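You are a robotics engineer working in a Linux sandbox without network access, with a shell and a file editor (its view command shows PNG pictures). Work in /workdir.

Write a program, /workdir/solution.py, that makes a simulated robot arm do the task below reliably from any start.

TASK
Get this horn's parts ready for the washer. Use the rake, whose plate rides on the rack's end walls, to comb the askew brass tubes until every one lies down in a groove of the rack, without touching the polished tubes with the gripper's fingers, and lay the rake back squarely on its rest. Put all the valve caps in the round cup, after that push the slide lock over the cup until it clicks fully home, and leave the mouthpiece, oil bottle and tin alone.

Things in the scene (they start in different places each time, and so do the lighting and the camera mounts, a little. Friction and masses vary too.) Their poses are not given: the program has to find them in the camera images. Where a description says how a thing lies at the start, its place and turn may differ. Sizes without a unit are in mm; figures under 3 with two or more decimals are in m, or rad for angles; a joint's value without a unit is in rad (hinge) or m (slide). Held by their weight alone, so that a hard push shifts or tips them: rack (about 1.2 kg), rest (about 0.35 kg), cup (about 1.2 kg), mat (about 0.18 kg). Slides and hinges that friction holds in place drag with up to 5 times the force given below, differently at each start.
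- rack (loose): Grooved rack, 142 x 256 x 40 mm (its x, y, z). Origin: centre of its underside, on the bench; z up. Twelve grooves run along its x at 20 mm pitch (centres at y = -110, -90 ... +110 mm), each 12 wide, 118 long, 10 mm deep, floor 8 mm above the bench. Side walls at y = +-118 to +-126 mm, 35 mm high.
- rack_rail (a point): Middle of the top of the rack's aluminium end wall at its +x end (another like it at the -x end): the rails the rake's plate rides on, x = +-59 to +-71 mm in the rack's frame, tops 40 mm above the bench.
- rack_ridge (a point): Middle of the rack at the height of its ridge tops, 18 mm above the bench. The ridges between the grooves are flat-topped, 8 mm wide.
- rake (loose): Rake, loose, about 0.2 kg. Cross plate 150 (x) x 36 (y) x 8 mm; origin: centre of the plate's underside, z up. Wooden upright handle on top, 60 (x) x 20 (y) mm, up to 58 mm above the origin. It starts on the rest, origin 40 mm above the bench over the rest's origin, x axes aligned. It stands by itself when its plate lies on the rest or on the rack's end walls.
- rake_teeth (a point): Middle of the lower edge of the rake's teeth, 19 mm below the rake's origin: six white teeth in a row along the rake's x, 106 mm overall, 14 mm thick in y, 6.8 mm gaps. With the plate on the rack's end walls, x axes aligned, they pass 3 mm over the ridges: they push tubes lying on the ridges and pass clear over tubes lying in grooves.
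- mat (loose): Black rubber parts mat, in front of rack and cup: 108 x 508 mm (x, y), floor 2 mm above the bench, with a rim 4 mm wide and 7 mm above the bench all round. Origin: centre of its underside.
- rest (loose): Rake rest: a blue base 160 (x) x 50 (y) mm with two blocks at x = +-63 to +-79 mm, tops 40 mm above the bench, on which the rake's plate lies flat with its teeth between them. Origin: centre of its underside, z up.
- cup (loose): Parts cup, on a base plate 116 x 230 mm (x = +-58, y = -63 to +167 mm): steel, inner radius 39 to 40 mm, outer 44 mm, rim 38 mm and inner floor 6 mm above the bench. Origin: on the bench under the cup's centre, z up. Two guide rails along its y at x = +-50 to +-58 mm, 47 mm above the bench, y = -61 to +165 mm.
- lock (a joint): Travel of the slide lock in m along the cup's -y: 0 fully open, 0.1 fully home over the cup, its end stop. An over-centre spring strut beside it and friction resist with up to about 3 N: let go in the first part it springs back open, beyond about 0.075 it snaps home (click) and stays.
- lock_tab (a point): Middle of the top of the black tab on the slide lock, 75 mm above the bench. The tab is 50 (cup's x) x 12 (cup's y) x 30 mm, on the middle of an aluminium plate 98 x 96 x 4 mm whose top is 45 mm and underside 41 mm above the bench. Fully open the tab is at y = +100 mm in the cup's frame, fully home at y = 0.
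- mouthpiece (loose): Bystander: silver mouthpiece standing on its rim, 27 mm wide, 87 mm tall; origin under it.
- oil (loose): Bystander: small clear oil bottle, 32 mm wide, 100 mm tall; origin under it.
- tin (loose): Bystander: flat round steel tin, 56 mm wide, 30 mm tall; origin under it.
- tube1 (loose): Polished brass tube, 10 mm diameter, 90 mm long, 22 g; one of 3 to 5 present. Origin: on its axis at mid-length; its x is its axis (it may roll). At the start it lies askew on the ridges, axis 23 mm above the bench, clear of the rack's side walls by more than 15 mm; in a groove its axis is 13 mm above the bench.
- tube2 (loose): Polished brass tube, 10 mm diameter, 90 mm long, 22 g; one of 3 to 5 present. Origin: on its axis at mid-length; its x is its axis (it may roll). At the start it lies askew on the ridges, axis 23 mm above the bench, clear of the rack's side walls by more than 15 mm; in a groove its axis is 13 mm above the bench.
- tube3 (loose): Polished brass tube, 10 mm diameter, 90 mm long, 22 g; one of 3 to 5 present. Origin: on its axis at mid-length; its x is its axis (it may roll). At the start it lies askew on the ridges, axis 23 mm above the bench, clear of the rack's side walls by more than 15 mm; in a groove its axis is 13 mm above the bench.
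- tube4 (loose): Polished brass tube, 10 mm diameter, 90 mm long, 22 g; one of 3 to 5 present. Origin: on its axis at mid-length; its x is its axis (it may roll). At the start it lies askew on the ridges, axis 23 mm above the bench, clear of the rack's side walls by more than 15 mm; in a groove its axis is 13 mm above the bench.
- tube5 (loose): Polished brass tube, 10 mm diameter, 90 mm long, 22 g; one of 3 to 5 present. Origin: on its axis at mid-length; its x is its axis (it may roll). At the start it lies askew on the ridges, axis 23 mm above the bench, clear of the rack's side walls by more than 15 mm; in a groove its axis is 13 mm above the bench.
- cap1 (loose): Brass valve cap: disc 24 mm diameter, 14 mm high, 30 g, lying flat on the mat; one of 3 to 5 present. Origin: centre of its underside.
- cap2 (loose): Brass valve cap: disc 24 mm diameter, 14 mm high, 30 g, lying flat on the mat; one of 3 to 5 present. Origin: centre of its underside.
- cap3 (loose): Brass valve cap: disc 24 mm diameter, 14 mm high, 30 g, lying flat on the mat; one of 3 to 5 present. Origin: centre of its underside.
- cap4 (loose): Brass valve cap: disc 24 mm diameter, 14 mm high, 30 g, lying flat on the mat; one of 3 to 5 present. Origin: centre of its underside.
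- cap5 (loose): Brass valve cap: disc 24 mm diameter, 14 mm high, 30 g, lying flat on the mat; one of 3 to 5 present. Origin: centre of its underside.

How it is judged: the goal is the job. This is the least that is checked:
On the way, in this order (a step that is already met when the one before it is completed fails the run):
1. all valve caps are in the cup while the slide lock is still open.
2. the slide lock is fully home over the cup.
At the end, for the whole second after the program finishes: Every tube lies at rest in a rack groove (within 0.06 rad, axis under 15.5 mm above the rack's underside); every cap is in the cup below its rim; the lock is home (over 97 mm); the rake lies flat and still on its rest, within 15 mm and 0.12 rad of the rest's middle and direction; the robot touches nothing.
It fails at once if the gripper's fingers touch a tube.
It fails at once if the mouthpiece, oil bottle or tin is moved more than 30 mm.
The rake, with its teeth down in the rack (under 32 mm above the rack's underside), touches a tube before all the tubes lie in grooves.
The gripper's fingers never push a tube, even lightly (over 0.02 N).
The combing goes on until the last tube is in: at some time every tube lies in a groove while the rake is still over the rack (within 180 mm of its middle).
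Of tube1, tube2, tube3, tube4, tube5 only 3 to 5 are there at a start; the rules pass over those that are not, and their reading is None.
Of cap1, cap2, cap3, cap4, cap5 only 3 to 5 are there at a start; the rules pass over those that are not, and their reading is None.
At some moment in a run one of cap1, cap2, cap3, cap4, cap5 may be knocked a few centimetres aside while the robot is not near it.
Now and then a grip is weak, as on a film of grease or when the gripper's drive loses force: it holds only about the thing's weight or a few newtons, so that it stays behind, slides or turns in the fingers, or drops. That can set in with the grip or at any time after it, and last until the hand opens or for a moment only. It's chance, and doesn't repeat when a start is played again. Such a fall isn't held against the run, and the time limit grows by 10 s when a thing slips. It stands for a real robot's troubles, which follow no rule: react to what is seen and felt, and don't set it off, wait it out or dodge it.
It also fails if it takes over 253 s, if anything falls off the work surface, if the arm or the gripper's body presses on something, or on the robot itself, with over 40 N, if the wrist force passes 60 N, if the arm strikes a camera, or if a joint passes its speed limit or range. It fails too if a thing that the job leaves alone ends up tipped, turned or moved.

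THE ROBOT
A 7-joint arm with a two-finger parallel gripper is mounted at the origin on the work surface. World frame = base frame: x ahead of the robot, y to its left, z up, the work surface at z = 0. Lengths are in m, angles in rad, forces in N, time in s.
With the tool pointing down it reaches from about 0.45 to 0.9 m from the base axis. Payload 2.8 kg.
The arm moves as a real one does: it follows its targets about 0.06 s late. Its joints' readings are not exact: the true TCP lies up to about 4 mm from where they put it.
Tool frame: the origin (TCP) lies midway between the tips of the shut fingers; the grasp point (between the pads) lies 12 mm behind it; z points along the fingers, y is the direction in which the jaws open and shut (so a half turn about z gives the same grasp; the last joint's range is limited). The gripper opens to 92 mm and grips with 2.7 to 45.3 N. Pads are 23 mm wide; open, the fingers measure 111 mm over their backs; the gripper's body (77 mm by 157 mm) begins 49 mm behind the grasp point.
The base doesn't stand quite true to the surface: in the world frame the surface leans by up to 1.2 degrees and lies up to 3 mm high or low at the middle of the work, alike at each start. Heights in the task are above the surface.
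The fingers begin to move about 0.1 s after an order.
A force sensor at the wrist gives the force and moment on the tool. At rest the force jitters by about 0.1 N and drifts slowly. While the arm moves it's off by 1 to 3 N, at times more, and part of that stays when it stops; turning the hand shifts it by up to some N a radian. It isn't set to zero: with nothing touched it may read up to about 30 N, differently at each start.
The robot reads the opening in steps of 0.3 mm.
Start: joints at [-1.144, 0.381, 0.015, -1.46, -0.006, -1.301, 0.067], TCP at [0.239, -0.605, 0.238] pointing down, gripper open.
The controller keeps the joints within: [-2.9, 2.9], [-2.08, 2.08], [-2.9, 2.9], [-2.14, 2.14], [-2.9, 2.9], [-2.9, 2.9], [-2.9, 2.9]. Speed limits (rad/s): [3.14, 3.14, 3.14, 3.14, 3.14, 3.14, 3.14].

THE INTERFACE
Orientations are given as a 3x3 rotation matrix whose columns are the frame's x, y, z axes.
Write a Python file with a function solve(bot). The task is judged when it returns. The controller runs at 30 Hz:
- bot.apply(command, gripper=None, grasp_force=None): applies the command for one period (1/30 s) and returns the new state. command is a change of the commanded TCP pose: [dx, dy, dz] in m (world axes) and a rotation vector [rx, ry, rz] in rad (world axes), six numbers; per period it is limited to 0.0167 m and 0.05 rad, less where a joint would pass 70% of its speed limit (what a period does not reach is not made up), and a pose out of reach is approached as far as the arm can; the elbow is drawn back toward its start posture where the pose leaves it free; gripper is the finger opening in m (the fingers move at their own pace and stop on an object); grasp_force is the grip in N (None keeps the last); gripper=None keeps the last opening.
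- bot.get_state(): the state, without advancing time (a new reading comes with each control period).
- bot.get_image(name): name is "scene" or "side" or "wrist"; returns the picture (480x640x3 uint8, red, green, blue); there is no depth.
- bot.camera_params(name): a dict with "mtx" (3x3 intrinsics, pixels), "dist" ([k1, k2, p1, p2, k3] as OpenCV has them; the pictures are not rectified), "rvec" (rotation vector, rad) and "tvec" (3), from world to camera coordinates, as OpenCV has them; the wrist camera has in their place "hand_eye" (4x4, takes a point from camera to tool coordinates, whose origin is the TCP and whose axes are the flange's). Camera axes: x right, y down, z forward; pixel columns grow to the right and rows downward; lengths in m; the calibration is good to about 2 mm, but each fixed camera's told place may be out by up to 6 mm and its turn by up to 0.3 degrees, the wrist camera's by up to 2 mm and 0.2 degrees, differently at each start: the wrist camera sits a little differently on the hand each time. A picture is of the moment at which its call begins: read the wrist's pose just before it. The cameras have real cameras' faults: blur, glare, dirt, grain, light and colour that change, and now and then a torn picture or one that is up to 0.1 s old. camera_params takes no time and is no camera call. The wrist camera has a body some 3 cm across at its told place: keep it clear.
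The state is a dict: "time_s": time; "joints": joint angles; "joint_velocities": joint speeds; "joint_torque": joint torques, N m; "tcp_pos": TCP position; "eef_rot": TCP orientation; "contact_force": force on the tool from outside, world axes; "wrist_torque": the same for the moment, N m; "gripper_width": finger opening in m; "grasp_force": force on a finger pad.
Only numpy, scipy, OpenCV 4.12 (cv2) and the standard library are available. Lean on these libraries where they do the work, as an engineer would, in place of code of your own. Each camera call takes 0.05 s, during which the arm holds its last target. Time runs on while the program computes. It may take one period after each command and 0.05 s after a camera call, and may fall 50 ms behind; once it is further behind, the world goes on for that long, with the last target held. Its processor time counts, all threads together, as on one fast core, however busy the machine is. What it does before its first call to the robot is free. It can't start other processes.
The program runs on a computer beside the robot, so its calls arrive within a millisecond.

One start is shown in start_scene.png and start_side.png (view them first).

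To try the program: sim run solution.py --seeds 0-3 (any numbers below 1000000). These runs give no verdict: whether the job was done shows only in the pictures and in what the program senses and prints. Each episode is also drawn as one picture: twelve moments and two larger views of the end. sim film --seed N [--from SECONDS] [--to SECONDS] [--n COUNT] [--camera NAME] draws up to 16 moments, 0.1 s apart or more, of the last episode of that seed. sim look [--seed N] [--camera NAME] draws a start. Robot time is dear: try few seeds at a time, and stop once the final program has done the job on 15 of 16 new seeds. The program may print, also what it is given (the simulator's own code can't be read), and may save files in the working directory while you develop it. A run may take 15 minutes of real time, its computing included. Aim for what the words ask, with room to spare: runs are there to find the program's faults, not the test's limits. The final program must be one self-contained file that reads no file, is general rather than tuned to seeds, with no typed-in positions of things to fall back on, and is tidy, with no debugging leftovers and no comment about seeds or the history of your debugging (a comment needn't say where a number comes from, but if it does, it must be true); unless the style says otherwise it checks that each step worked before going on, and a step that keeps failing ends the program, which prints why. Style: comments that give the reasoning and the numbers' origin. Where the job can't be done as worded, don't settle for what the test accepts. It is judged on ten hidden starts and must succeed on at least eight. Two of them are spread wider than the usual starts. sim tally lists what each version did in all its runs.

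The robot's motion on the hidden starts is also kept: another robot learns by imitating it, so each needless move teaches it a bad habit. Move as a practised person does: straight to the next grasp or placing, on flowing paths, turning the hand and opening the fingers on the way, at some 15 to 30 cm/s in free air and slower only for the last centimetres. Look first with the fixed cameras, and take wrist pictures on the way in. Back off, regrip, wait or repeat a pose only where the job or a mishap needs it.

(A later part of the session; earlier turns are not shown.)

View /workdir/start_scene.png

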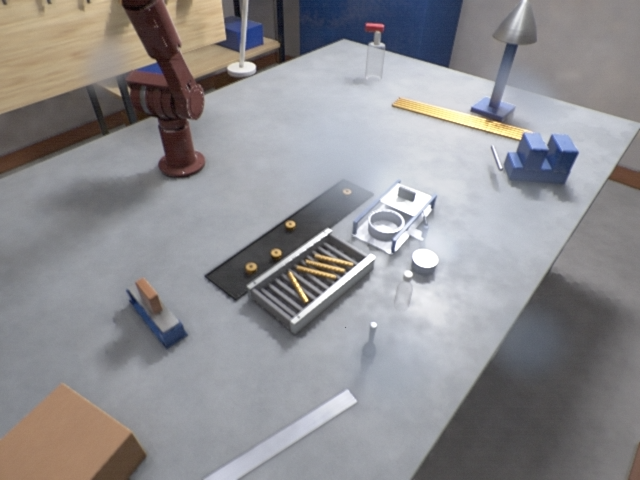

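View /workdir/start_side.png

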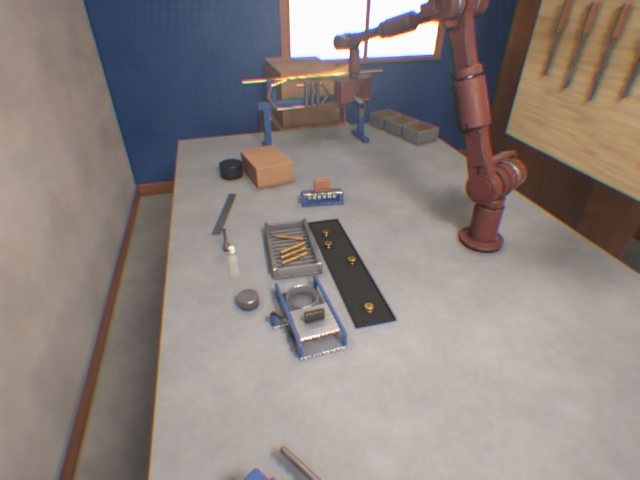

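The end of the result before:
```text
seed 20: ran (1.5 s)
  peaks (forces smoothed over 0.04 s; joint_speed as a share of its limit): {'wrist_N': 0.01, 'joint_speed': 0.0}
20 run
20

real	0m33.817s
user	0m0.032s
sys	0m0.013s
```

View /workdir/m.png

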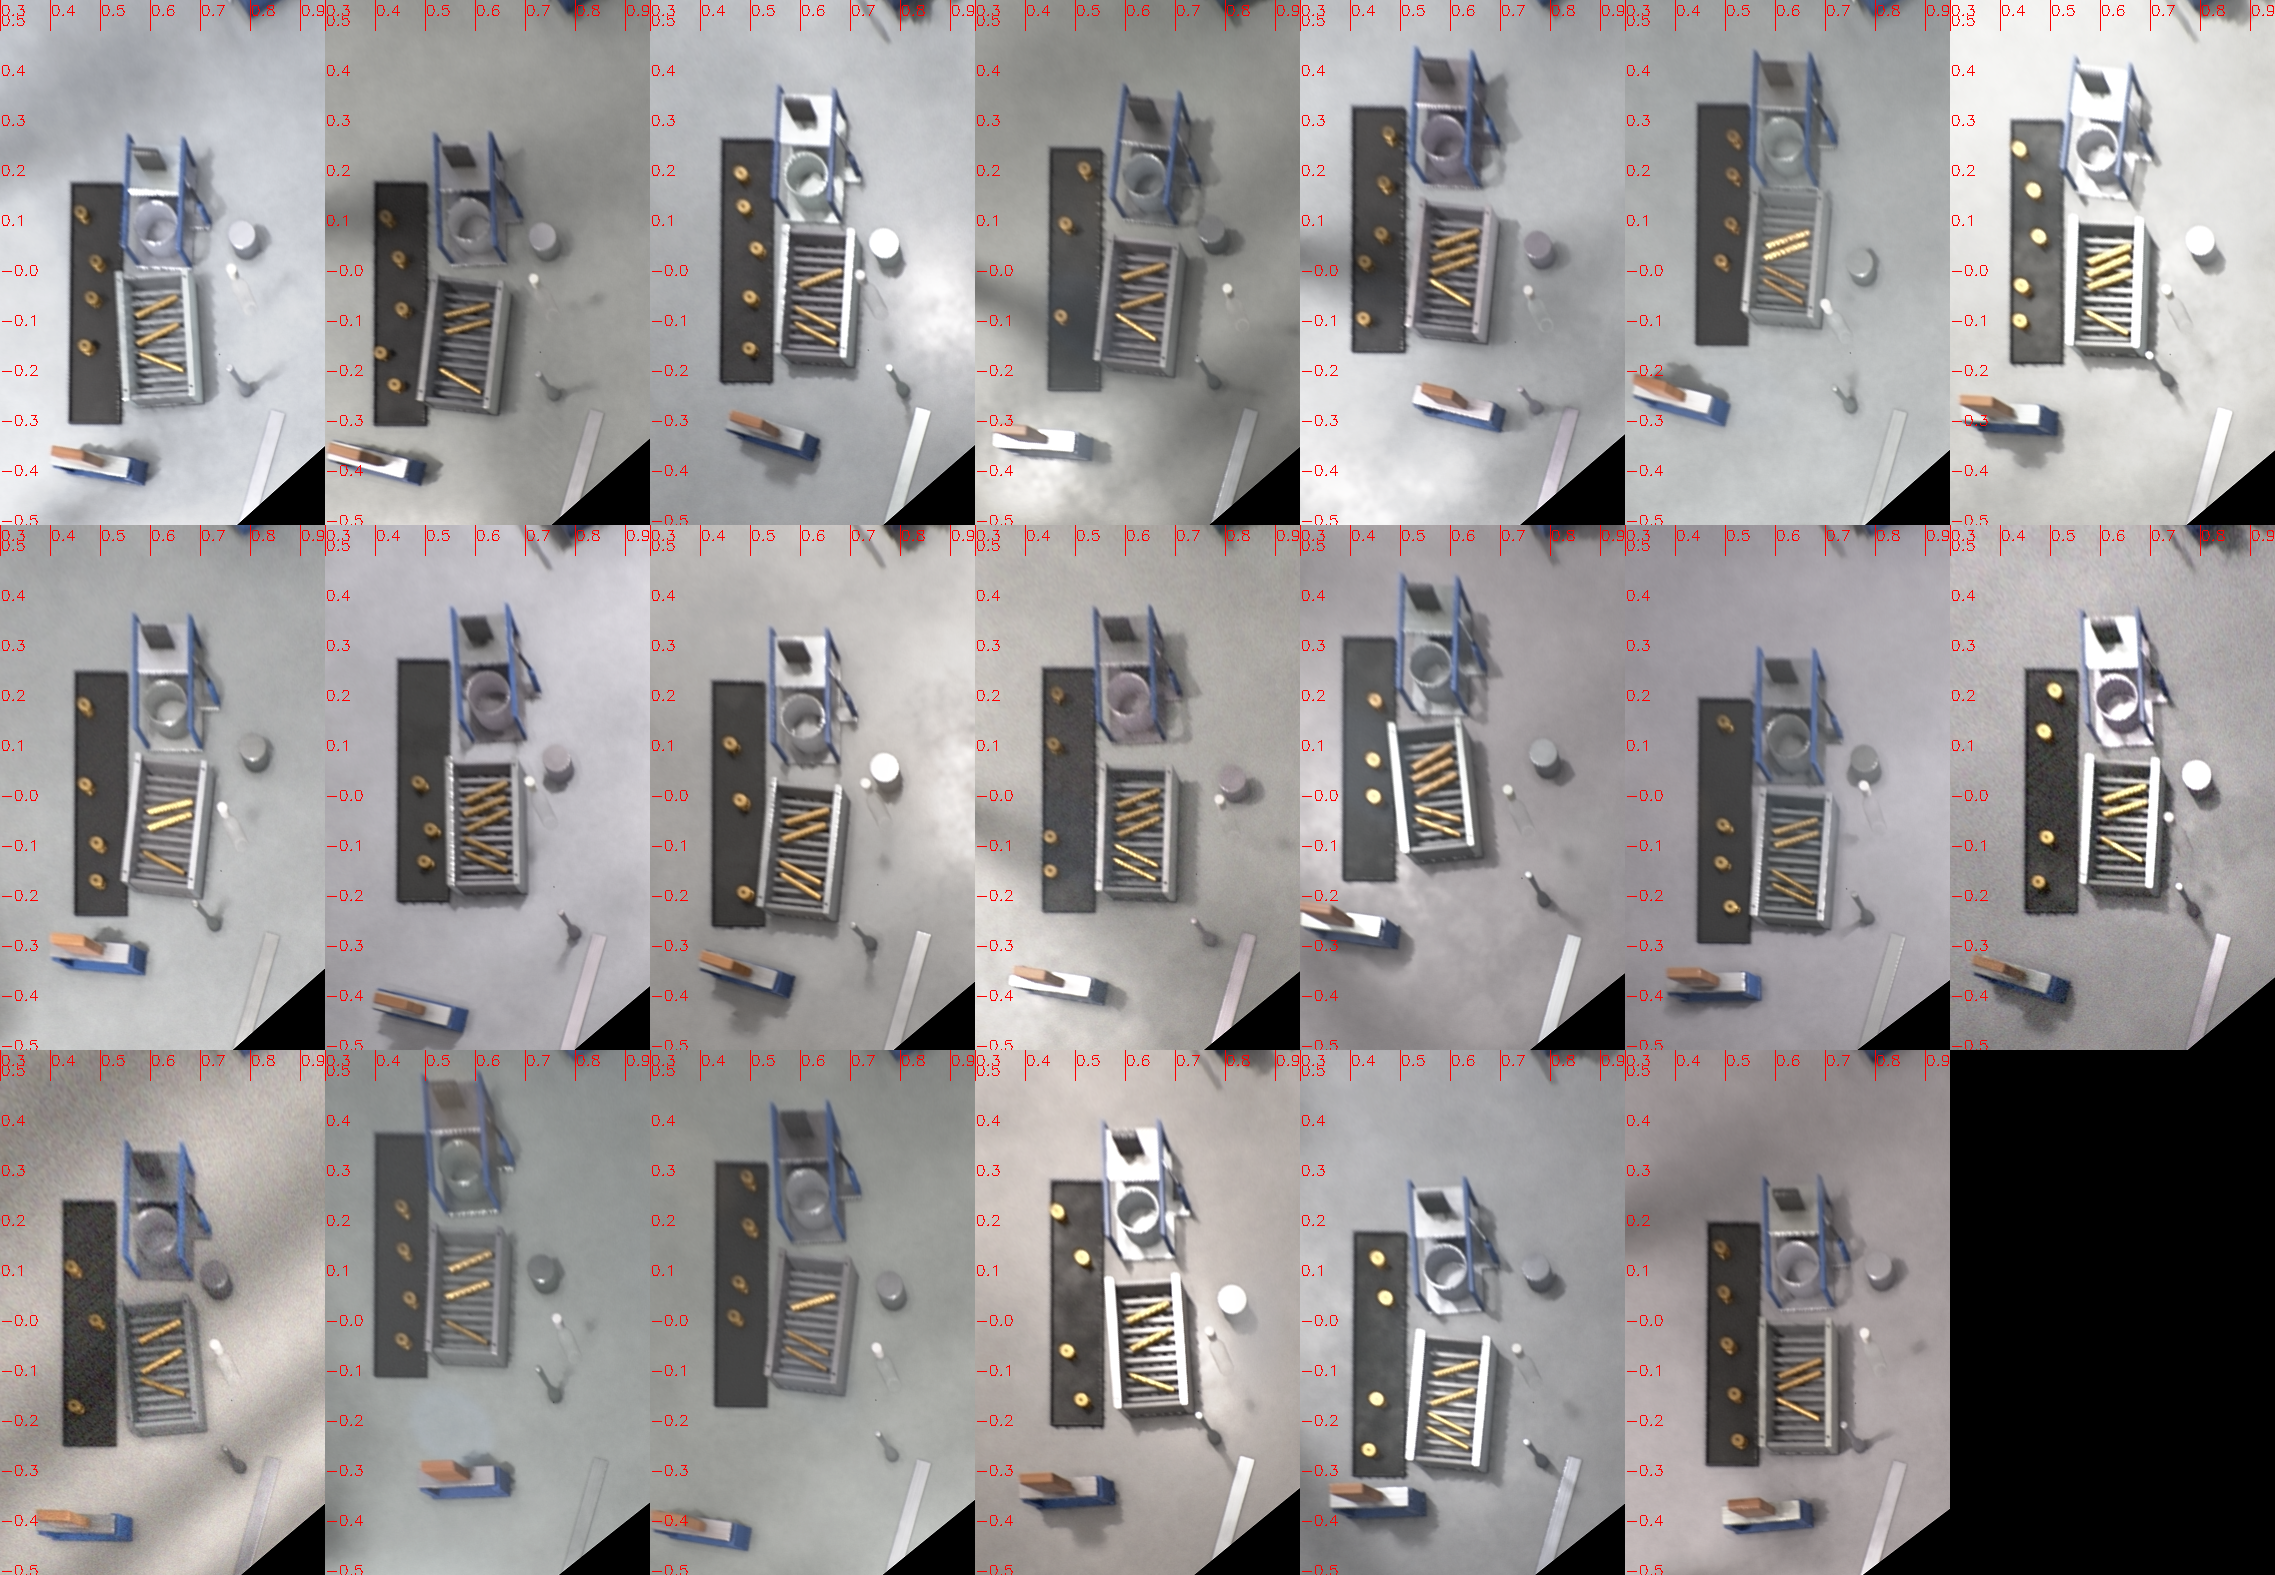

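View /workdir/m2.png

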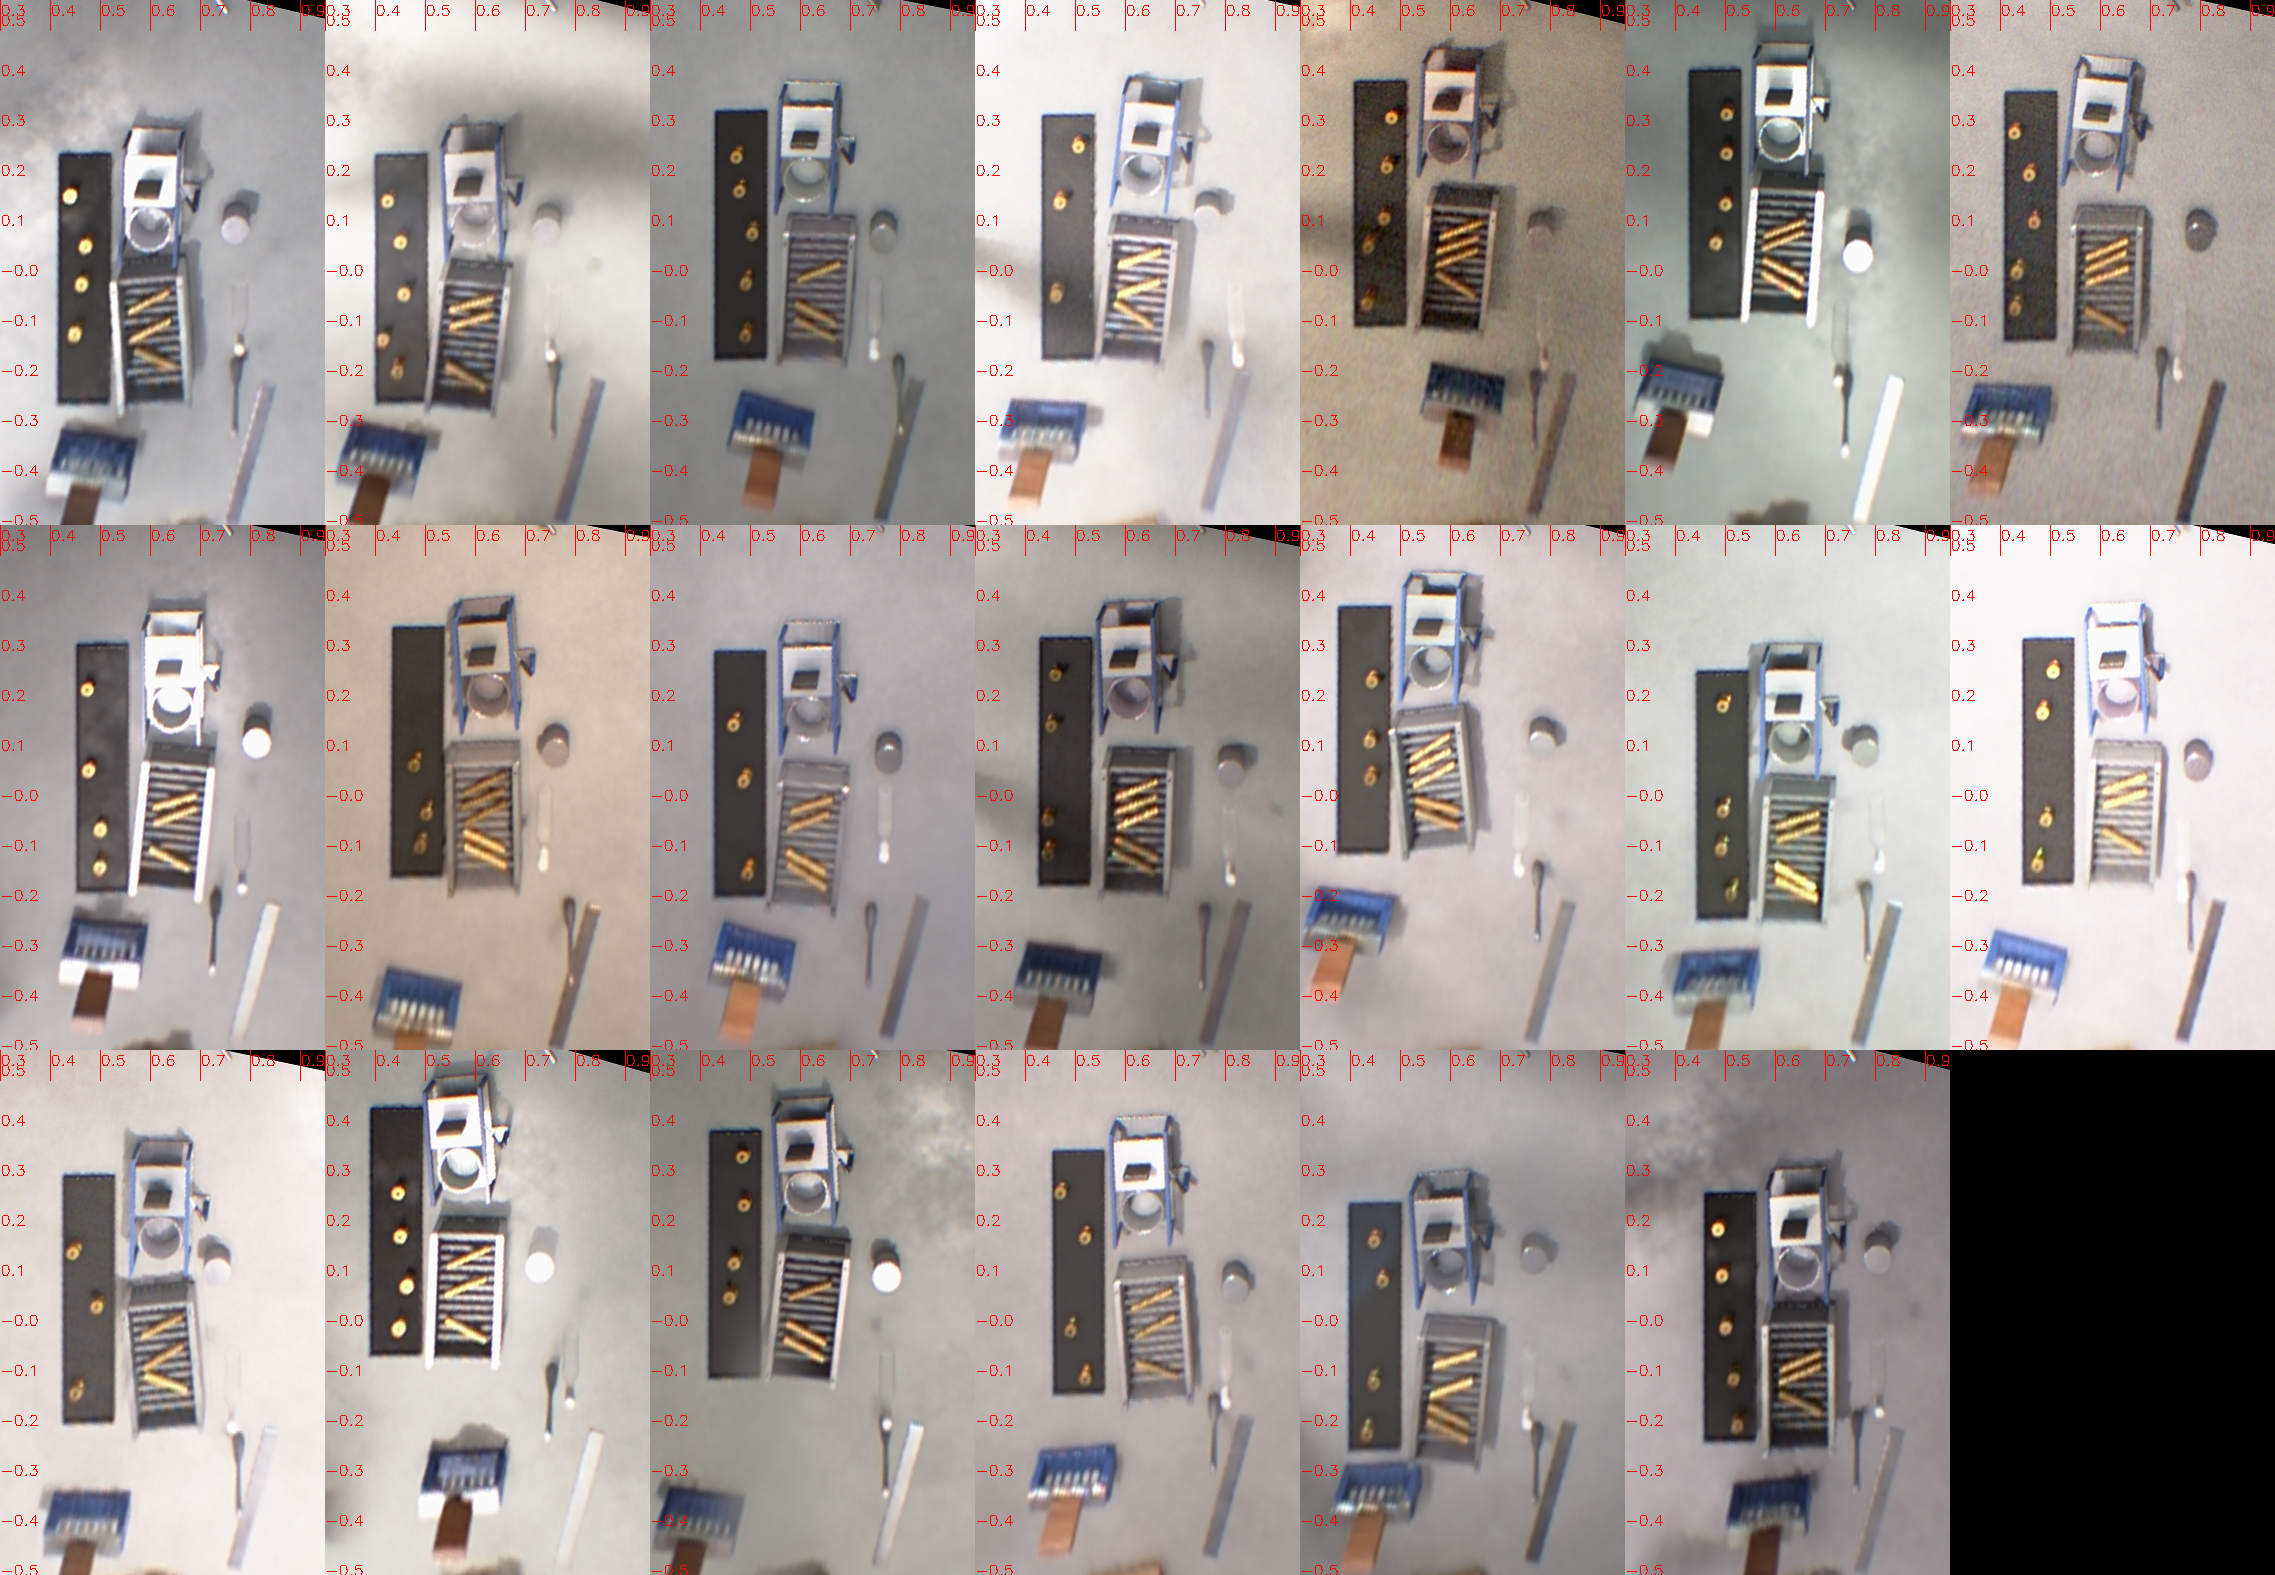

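```bash
cd /workdir; python3 -c "
import pickle,numpy as np
from scipy.spatial.transform import Rotation as Rot
np.set_printoptions(precision=1,suppress=True,linewidth=170)
D=pickle.load(open('d/s_1.pkl','rb'));L=D['log']
c=np.array([l[0] for l in L]);m=np.array([l[2]['tcp_pos'] for l in L]);f=np.array([l[2]['contact_force'] for l in L])
for i in range(3,215,3):
    print(i,round(L[i][2]['time_s'],2),(c[i]-c[i-1])*3e4,(m[i]-c[i-1])*1e3,(m[i]-c[i-2])*1e3,Rot.from_matrix(L[i][2]['eef_rot']@L[i-2][1].T).as_rotvec()*1e3,f[i],L[i][2]['wrist_torque']*10,round(L[i][2]['gripper_width']*1e3,1))
print(D['wp'])
im=D['w'][5][1][...,::-1]; import cv2
cv2.imwrite('m.png',np.hstack([cv2.resize(D['w'][k][1][80:420,100:480,::-1],None,fx=2.5,fy=2.5,interpolation=cv2.INTER_CUBIC) for k in (5,7)]))
"
```

View /workdir/m.png

```text
3 0.33 [46.5 43.8 -5.9] [-1.8 -1.4  0.9] [-0.7 -0.4  0.7] [-1.   0.5 -0.2] [ 1.8  3.9 -7. ] [1.2 0.1 0.4] 91.5
6 0.43 [ 81.8  77.1 -10.4] [-3.3 -2.5  1.4] [-0.9 -0.3  1.1] [-1.4  0.8  0.4] [ 1.6  3.7 -7.1] [1.2 0.3 0.4] 91.5
9 0.53 [113.  106.4 -14.4] [-3.2 -2.8  1.6] [0.2 0.5 1.1] [-1.2  0.6  3.4] [ 1.8  4.6 -8.3] [1.3 0.  0.4] 91.5
12 0.63 [140.1 131.9 -17.8] [-3.  -2.9  1.7] [1.4 1.3 1.1] [-1.   0.5  6.8] [ 1.5  4.8 -7.7] [1.2 0.1 0.4] 91.5
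15 0.73 [162.9 153.4 -20.8] [-2.9 -3.   1.8] [2.3 1.9 1.1] [-0.9  0.4  9.7] [ 1.2  3.9 -7.5] [1.3 0.1 0.4] 91.5
18 0.83 [181.7 171.  -23.1] [-2.9 -3.1  1.9] [3.  2.4 1.1] [-0.9  0.4 11.8] [ 0.6  3.9 -7. ] [1.3 0.1 0.5] 91.5
21 0.93 [196.2 184.7 -25. ] [-3.  -3.2  2. ] [3.4 2.8 1.1] [-1.   0.3 13.1] [ 1.4  3.9 -8.4] [1.1 0.3 0.3] 91.5
24 1.03 [206.6 194.5 -26.3] [-3.1 -3.3  2. ] [3.7 3.1 1.2] [-1.1  0.2 14. ] [ 1.7  4.9 -6.7] [1.1 0.3 0.3] 91.5
27 1.13 [212.8 200.4 -27.1] [-3.2 -3.3  2.1] [3.9 3.3 1.2] [-1.1  0.  14.9] [ 1.8  4.9 -7.7] [1.1 0.1 0.4] 91.5
30 1.23 [214.9 202.4 -27.4] [-3.2 -3.3  2.1] [3.9 3.4 1.2] [-1.2 -0.1 15.9] [ 1.3  4.5 -7.6] [1.  0.  0.2] 91.5
33 1.33 [212.8 200.4 -27.1] [-3.2 -3.2  2.2] [4.  3.5 1.3] [-1.2 -0.2 17.1] [ 0.2  4.4 -7.7] [1.1 0.1 0.2] 91.5
36 1.43 [206.6 194.5 -26.3] [-3.1 -3.   2.2] [3.9 3.6 1.3] [-1.2 -0.4 18.4] [ 1.4  3.5 -7.7] [ 1.  -0.   0.2] 91.5
39 1.53 [196.2 184.7 -25. ] [-2.9 -2.7  3.1] [3.7 3.6 2.2] [-2.3 -1.5 18.8] [ 0.3  4.7 -7.9] [0.9 0.1 0.2] 91.5
42 1.63 [181.7 171.  -23.1] [-2.6 -2.2  4.2] [3.6 3.6 3.4] [-3.7 -2.9 18.4] [ 1.3  4.  -6.4] [ 0.8 -0.1  0.1] 91.5
45 1.73 [162.9 153.4 -20.8] [-2.8 -0.6  3. ] [2.9 4.7 2.3] [-2.2 -0.8 17.6] [ 1.7  4.6 -7.5] [ 0.9 -0.3  0.1] 91.5
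48 1.83 [140.1 131.9 -17.8] [-2.5  1.1  1.7] [2.5 5.7 1.1] [ 0.2  1.9 16.9] [ 1.   4.6 -7.5] [ 1.2 -0.2  0.1] 91.5
51 1.93 [113.  106.4 -14.4] [-1.8 -0.1  1.5] [2.3 3.8 1. ] [-1.   0.2 12.9] [ 2.   3.9 -7.3] [ 0.7 -0.7  0. ] 91.5
54 2.03 [ 81.8  77.1 -10.4] [-1.4 -0.4  1.4] [1.6 2.5 1. ] [-0.8  0.1  9.1] [ 1.4  4.3 -7.4] [ 0.9 -0.2  0.1] 91.5
57 2.13 [46.5 43.8 -5.9] [-0.9 -0.4  1.3] [1.1 1.5 1. ] [-0.7  0.   5.9] [ 0.5  3.9 -7.5] [ 0.7 -0.2  0.1] 91.5
60 2.23 [ 7.   6.6 -0.9] [0.4 0.7 1.2] [1.1 1.4 1.1] [-0.7 -0.3  4.8] [ 0.7  4.4 -7.5] [ 1.  -0.3  0.1] 91.5
63 2.33 [0. 0. 0.] [0.3 0.1 1.3] [0.3 0.1 1.3] [-1.9  0.2  2.7] [ 0.6  4.2 -7.5] [ 0.7 -0.1 -0. ] 91.5
66 2.48 [  0.   14.  -48.9] [-1.9 -2.6  1.4] [-1.9 -2.6  1.4] [-2.3  1.1 -3.7] [ 0.7  4.1 -7.4] [ 1.  -0.2  0.1] 91.5
69 2.58 [   0.    70.8 -247.7] [-1.6 -6.9  7.6] [-1.6 -5.   1. ] [-5.9 -2.2 -6.6] [ 0.2  2.6 -5.1] [-0.3  0.4  0.1] 91.5
72 2.68 [   0.    78.9 -276.1] [ 0.5 -6.2  9.4] [ 0.5 -3.5 -0.1] [-4.2 -6.3 -7.8] [ 0.6  3.7 -7.8] [ 0.6 -0.1 -0. ] 91.5
75 2.78 [   0.    38.3 -134.1] [-0.6 -3.7  6.7] [-0.6 -1.7  0. ] [ 0.5 -0.4 -6.5] [ 1.5  4.  -9.7] [ 0.7 -0.1  0. ] 91.5
78 2.88 [0. 0. 0.] [0.4 0.9 1.5] [0.4 0.9 1.5] [ 2.2  2.5 -0.5] [ 0.6  3.8 -8.4] [1. 0. 0.] 91.5
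81 2.98 [0. 0. 0.] [2.2 0.4 1.5] [2.2 0.4 1.5] [-2.4 -3.6  1.4] [ 1.8  3.4 -7.9] [ 0.4 -1.   0. ] 91.5
84 3.13 [36.  96.1 12. ] [-2.3 -4.6  1.1] [-1.6 -2.6  1.4] [-2.4  0.6 -5.3] [ 0.8  3.6 -8.2] [ 0.6 -0.3  0. ] 91.5
87 3.23 [ 69.2 184.6  23.1] [-3.5 -7.6  0. ] [-1.5 -2.3  0.7] [-0.9  2.  -7.9] [ 1.3  3.6 -8. ] [ 1.  -0.4 -0.1] 91.5
90 3.33 [ 91.4 243.6  30.5] [-2.7 -8.6 -0.1] [ 0.1 -1.   0.8] [-1.9 -0.4 -7. ] [ 0.8  2.8 -7.9] [0.3 0.  0.1] 91.5
93 3.43 [102.4 273.1  34.1] [-2.5 -8.8 -0.1] [0.8 0.1 1. ] [-1.7 -0.7 -3.8] [ 0.3  3.6 -6.8] [ 0.5 -0.1  0.1] 91.5
96 3.53 [102.4 273.1  34.1] [-2.1 -8.3 -0. ] [1.4 0.9 1.1] [-1.2 -1.1 -3. ] [ 1.3  3.8 -8.4] [ 0.7 -0.   0. ] 91.5
99 3.63 [ 91.4 243.6  30.5] [-1.7 -5.9 -0.9] [1.5 2.6 0.1] [ 0.5 -1.4 -1.9] [ 0.5  3.3 -8.6] [ 0.5 -0.6  0. ] 91.5
102 3.73 [ 69.2 184.6  23.1] [-1.1 -0.4 -1.8] [ 1.5  6.6 -0.9] [3.1 0.7 2.4] [ 1.1  6.3 -7.5] [ 2.9 -0.6 -0.1] 91.5
105 3.83 [36.  96.1 12. ] [-0.6  1.3 -1.3] [ 1.1  5.6 -0.7] [2.5 0.2 3.5] [ 1.1  4.1 -7.1] [ 1.1 -0.1  0. ] 91.5
108 3.93 [0. 0. 0.] [0.7 3.8 0.1] [1.  4.5 0.2] [ 1.6 -0.7  6.2] [ 0.6  5.1 -7.7] [ 1.5 -0.4  0.2] 91.5
111 4.03 [0. 0. 0.] [0.4 1.7 1. ] [0.4 1.7 1. ] [-1.2 -0.7  2.6] [ 0.3  4.2 -7.2] [ 0.9 -0.1  0. ] 91.5
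114 4.18 [ 0.  71.4  0. ] [-1.1 -3.9  1.7] [-1.1 -3.   1.7] [-2.5 -0.8 -5.6] [ 0.8  3.4 -7.5] [ 0.6 -0.   0.1] 91.5
117 4.28 [  0.  184.6   0. ] [-1.7 -8.8  1.8] [-1.7 -3.7  1.8] [-2.5  3.2 -5.7] [ 0.6  2.3 -7.3] [-0.3  0.   0.1] 82.8
120 4.38 [  0.  257.8   0. ] [ 0.6 -9.4  1.8] [ 0.6 -1.5  1.8] [-2.2 -2.4 -6.1] [-0.5  3.7 -7.6] [0.3 0.  0.1] 59.6
123 4.48 [  0.  291.1   0. ] [ 0.7 -9.6  1.8] [ 0.7 -0.1  1.8] [-1.9 -2.  -4. ] [ 0.5  4.  -7.8] [ 0.6 -0.   0.1] 36.2
126 4.58 [  0.  284.4   0. ] [ 1.1 -8.8  1.9] [1.1 0.9 1.9] [-1.2 -2.2 -3.2] [ 0.9  3.4 -7.6] [ 0.8 -0.1  0.1] 30.9
129 4.68 [  0.  237.8   0. ] [ 1.2 -5.2  1.9] [1.2 3.4 1.9] [ 0.8 -1.2 -0.8] [ 0.3  3.1 -6.9] [ 1.5  0.1 -0.1] 30.0
132 4.78 [  0.  151.3   0. ] [ 1.6 -0.2  1.9] [1.6 5.9 1.9] [ 1.7 -2.3  4.2] [ 0.3  4.1 -7.6] [ 1.3 -0.   0. ] 30.0
135 4.88 [ 0.  24.8  0. ] [1.6 2.5 1.8] [1.6 4.9 1.8] [ 1.8 -2.7  5.8] [ 0.9  4.6 -7.2] [ 1.7 -0.2  0.1] 30.0
138 4.98 [0. 0. 0.] [1.1 3.  1.8] [1.1 3.  1.8] [-0.  -2.3  4.9] [ 0.9  3.8 -7.5] [ 0.7  0.  -0. ] 30.0
141 5.13 [ 0.6 15.5  0. ] [-0.4 -1.2  1.8] [-0.4 -1.2  1.8] [-1.2  0.2 -2.2] [ 0.3  3.7 -7.7] [ 0.8 -0.   0. ] 30.0
144 5.23 [ 4.2 99.9  0. ] [-1.7 -7.6  1.9] [-1.6 -5.2  1.9] [-5.   2.2 -7.5] [ 1.1  1.5 -6.9] [-0.8 -0.2 -0. ] 30.0
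147 5.33 [  7. 169.   0.] [-2.3 -7.5  1.6] [-2.1 -2.6  1.6] [-2.8  2.9 -5. ] [ 0.6  3.3 -7.8] [ 0.5 -0.1  0. ] 30.0
150 5.43 [  9.3 222.7   0. ] [-2.1 -7.8  1.4] [-1.8 -0.9  1.4] [-2.   2.9 -3.9] [ 0.6  3.  -7.5] [ 0.2  0.  -0.1] 30.0
153 5.53 [ 10.9 261.1   0. ] [-1.8 -7.7  1.4] [-1.5  0.6  1.4] [-1.   2.2 -3.1] [ 0.9  3.2 -7. ] [ 0.5 -0.1  0.1] 30.0
156 5.63 [ 11.8 284.1   0. ] [-1.8 -7.9  1.4] [-1.4  1.4  1.4] [-1.   2.2 -2.3] [-0.1  4.  -7.4] [ 0.5 -0.2  0.1] 30.0
159 5.73 [ 12.2 291.8   0. ] [-1.7 -7.9  1.4] [-1.3  1.8  1.4] [-1.   2.2 -1.7] [ 1.4  3.1 -6.3] [ 0.7 -0.1 -0. ] 30.0
162 5.83 [ 11.8 284.1   0. ] [-1.7 -7.4  1.4] [-1.3  2.2  1.4] [-0.9  2.2 -1.3] [ 1.2  3.1 -7.6] [ 0.8 -0.3 -0.1] 30.0
165 5.93 [ 10.9 261.1   0. ] [-1.9 -5.2  1.3] [-1.5  3.8  1.3] [0.1 2.4 0.4] [ 1.7  4.  -6.6] [ 0.7 -0.2 -0. ] 30.0
168 6.03 [  9.3 222.7   0. ] [-2.1 -1.1  1.3] [-1.8  6.8  1.3] [2.1 0.1 3.7] [ 0.4  5.1 -7.1] [1.8 0.3 0. ] 30.0
171 6.13 [  7. 169.   0.] [-1.6  0.1  1.3] [-1.3  6.4  1.3] [ 2.8 -1.9  3.5] [ 0.2  3.8 -7.4] [ 0.8 -0.1  0. ] 30.0
174 6.23 [ 4.2 99.9  0. ] [-1.6  1.   1.3] [-1.4  5.1  1.3] [ 1.9 -1.1  4.2] [ 0.2  3.6 -7.3] [ 0.9 -0.1 -0. ] 30.0
177 6.33 [ 0.6 15.5  0. ] [-1.5  2.7  1.3] [-1.5  4.3  1.3] [ 1.8 -0.5  5.4] [ 0.4  4.5 -7.1] [ 1.3 -0.1 -0. ] 30.0
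180 6.43 [0. 0. 0.] [-0.7  1.6  1.3] [-0.7  1.6  1.3] [-0.9 -1.1  2.9] [ 0.5  3.7 -7.4] [ 0.7 -0.1  0. ] 30.0
183 6.58 [  0.   0. -42.] [ 0.1 -1.6  1.4] [ 0.1 -1.6  1.4] [-1.9  0.3 -1.9] [ 0.4  3.9 -7.1] [0.9 0.  0.1] 30.0
186 6.68 [   0.    0. -204.] [ 2.1 -2.4  6.8] [ 2.1 -2.4  1.2] [-0.9 -2.9 -4.2] [ 1.6  3.7 -5.3] [ 0.7 -0.2  0.1] 27.2
189 6.78 [   0.    0. -204.] [ 3.2 -1.8  7.9] [ 3.2 -1.8  0.5] [ 1.7 -5.4 -4.5] [ 0.4  3.2 -7.5] [ 0.6 -0.1  0.1] 7.1
192 6.88 [  0.   0. -42.] [ 0.9 -1.6  4.5] [ 0.9 -1.6  0.7] [-0.3  1.4 -3. ] [ 1.2  4.  -7.8] [ 0.9 -0.3 -0. ] 0.9
195 6.98 [0. 0. 0.] [ 0.6 -2.2  1.3] [ 0.6 -2.2  1.3] [-2.5  2.  -2.8] [ 0.7  3.7 -7.1] [ 0.5 -0.1  0.1] 0.3
198 7.13 [-22.8  -6.1   3. ] [ 0.3 -1.   1.2] [ 0.3 -1.   1.2] [-1.3  0.  -1.1] [ 0.3  4.1 -7.3] [ 0.8 -0.   0.1] 0.3
201 7.23 [-140.   -37.3   18.7] [ 3.2  0.2 -0.2] [-0.3 -0.7  0.2] [ 0.1 -1.7 -1. ] [ 1.7  4.7 -7.9] [ 0.9 -0.8  0. ] 3.4
204 7.33 [-222.   -59.2   29.6] [ 4.5  0.7 -0.9] [-2.1 -1.1 -0. ] [-0.6 -0.1 -0.8] [ 1.7  3.7 -7.6] [ 0.8 -0.6  0.2] 24.1
207 7.43 [-268.9  -71.7   35.9] [ 5.7  1.2 -0.7] [-2.9 -1.1  0.4] [-0.6 -0.3 -0. ] [ 1.   4.3 -7.4] [ 0.7 -0.5 -0.1] 45.4
210 7.53 [-280.6  -74.8   37.4] [ 6.1  1.5 -0.3] [-3.2 -1.   0.9] [-0.5 -0.6  0.8] [ 1.1  4.4 -7.5] [ 0.8 -0.3  0.1] 49.4
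213 7.63 [-257.2  -68.6   34.3] [5.3 1.4 0.1] [-3.6 -1.   1.3] [-1.4  0.9  1.3] [ 0.4  3.9 -7.7] [ 0.8 -0.1 -0.1] 50.1
{'mtx': array([[341.1,   0. , 319.5],
       [  0. , 338. , 239.5],
       [  0. ,   0. ,   1. ]]), 'dist': array([-0.2,  0. ,  0. ,  0. ,  0. ]), 'hand_eye': array([[ 0. , -1. , -0.3,  0.1],
       [ 1. ,  0. ,  0. , -0. ],
       [-0. , -0.3,  1. , -0.1],
       [ 0. ,  0. ,  0. ,  1. ]])}
```

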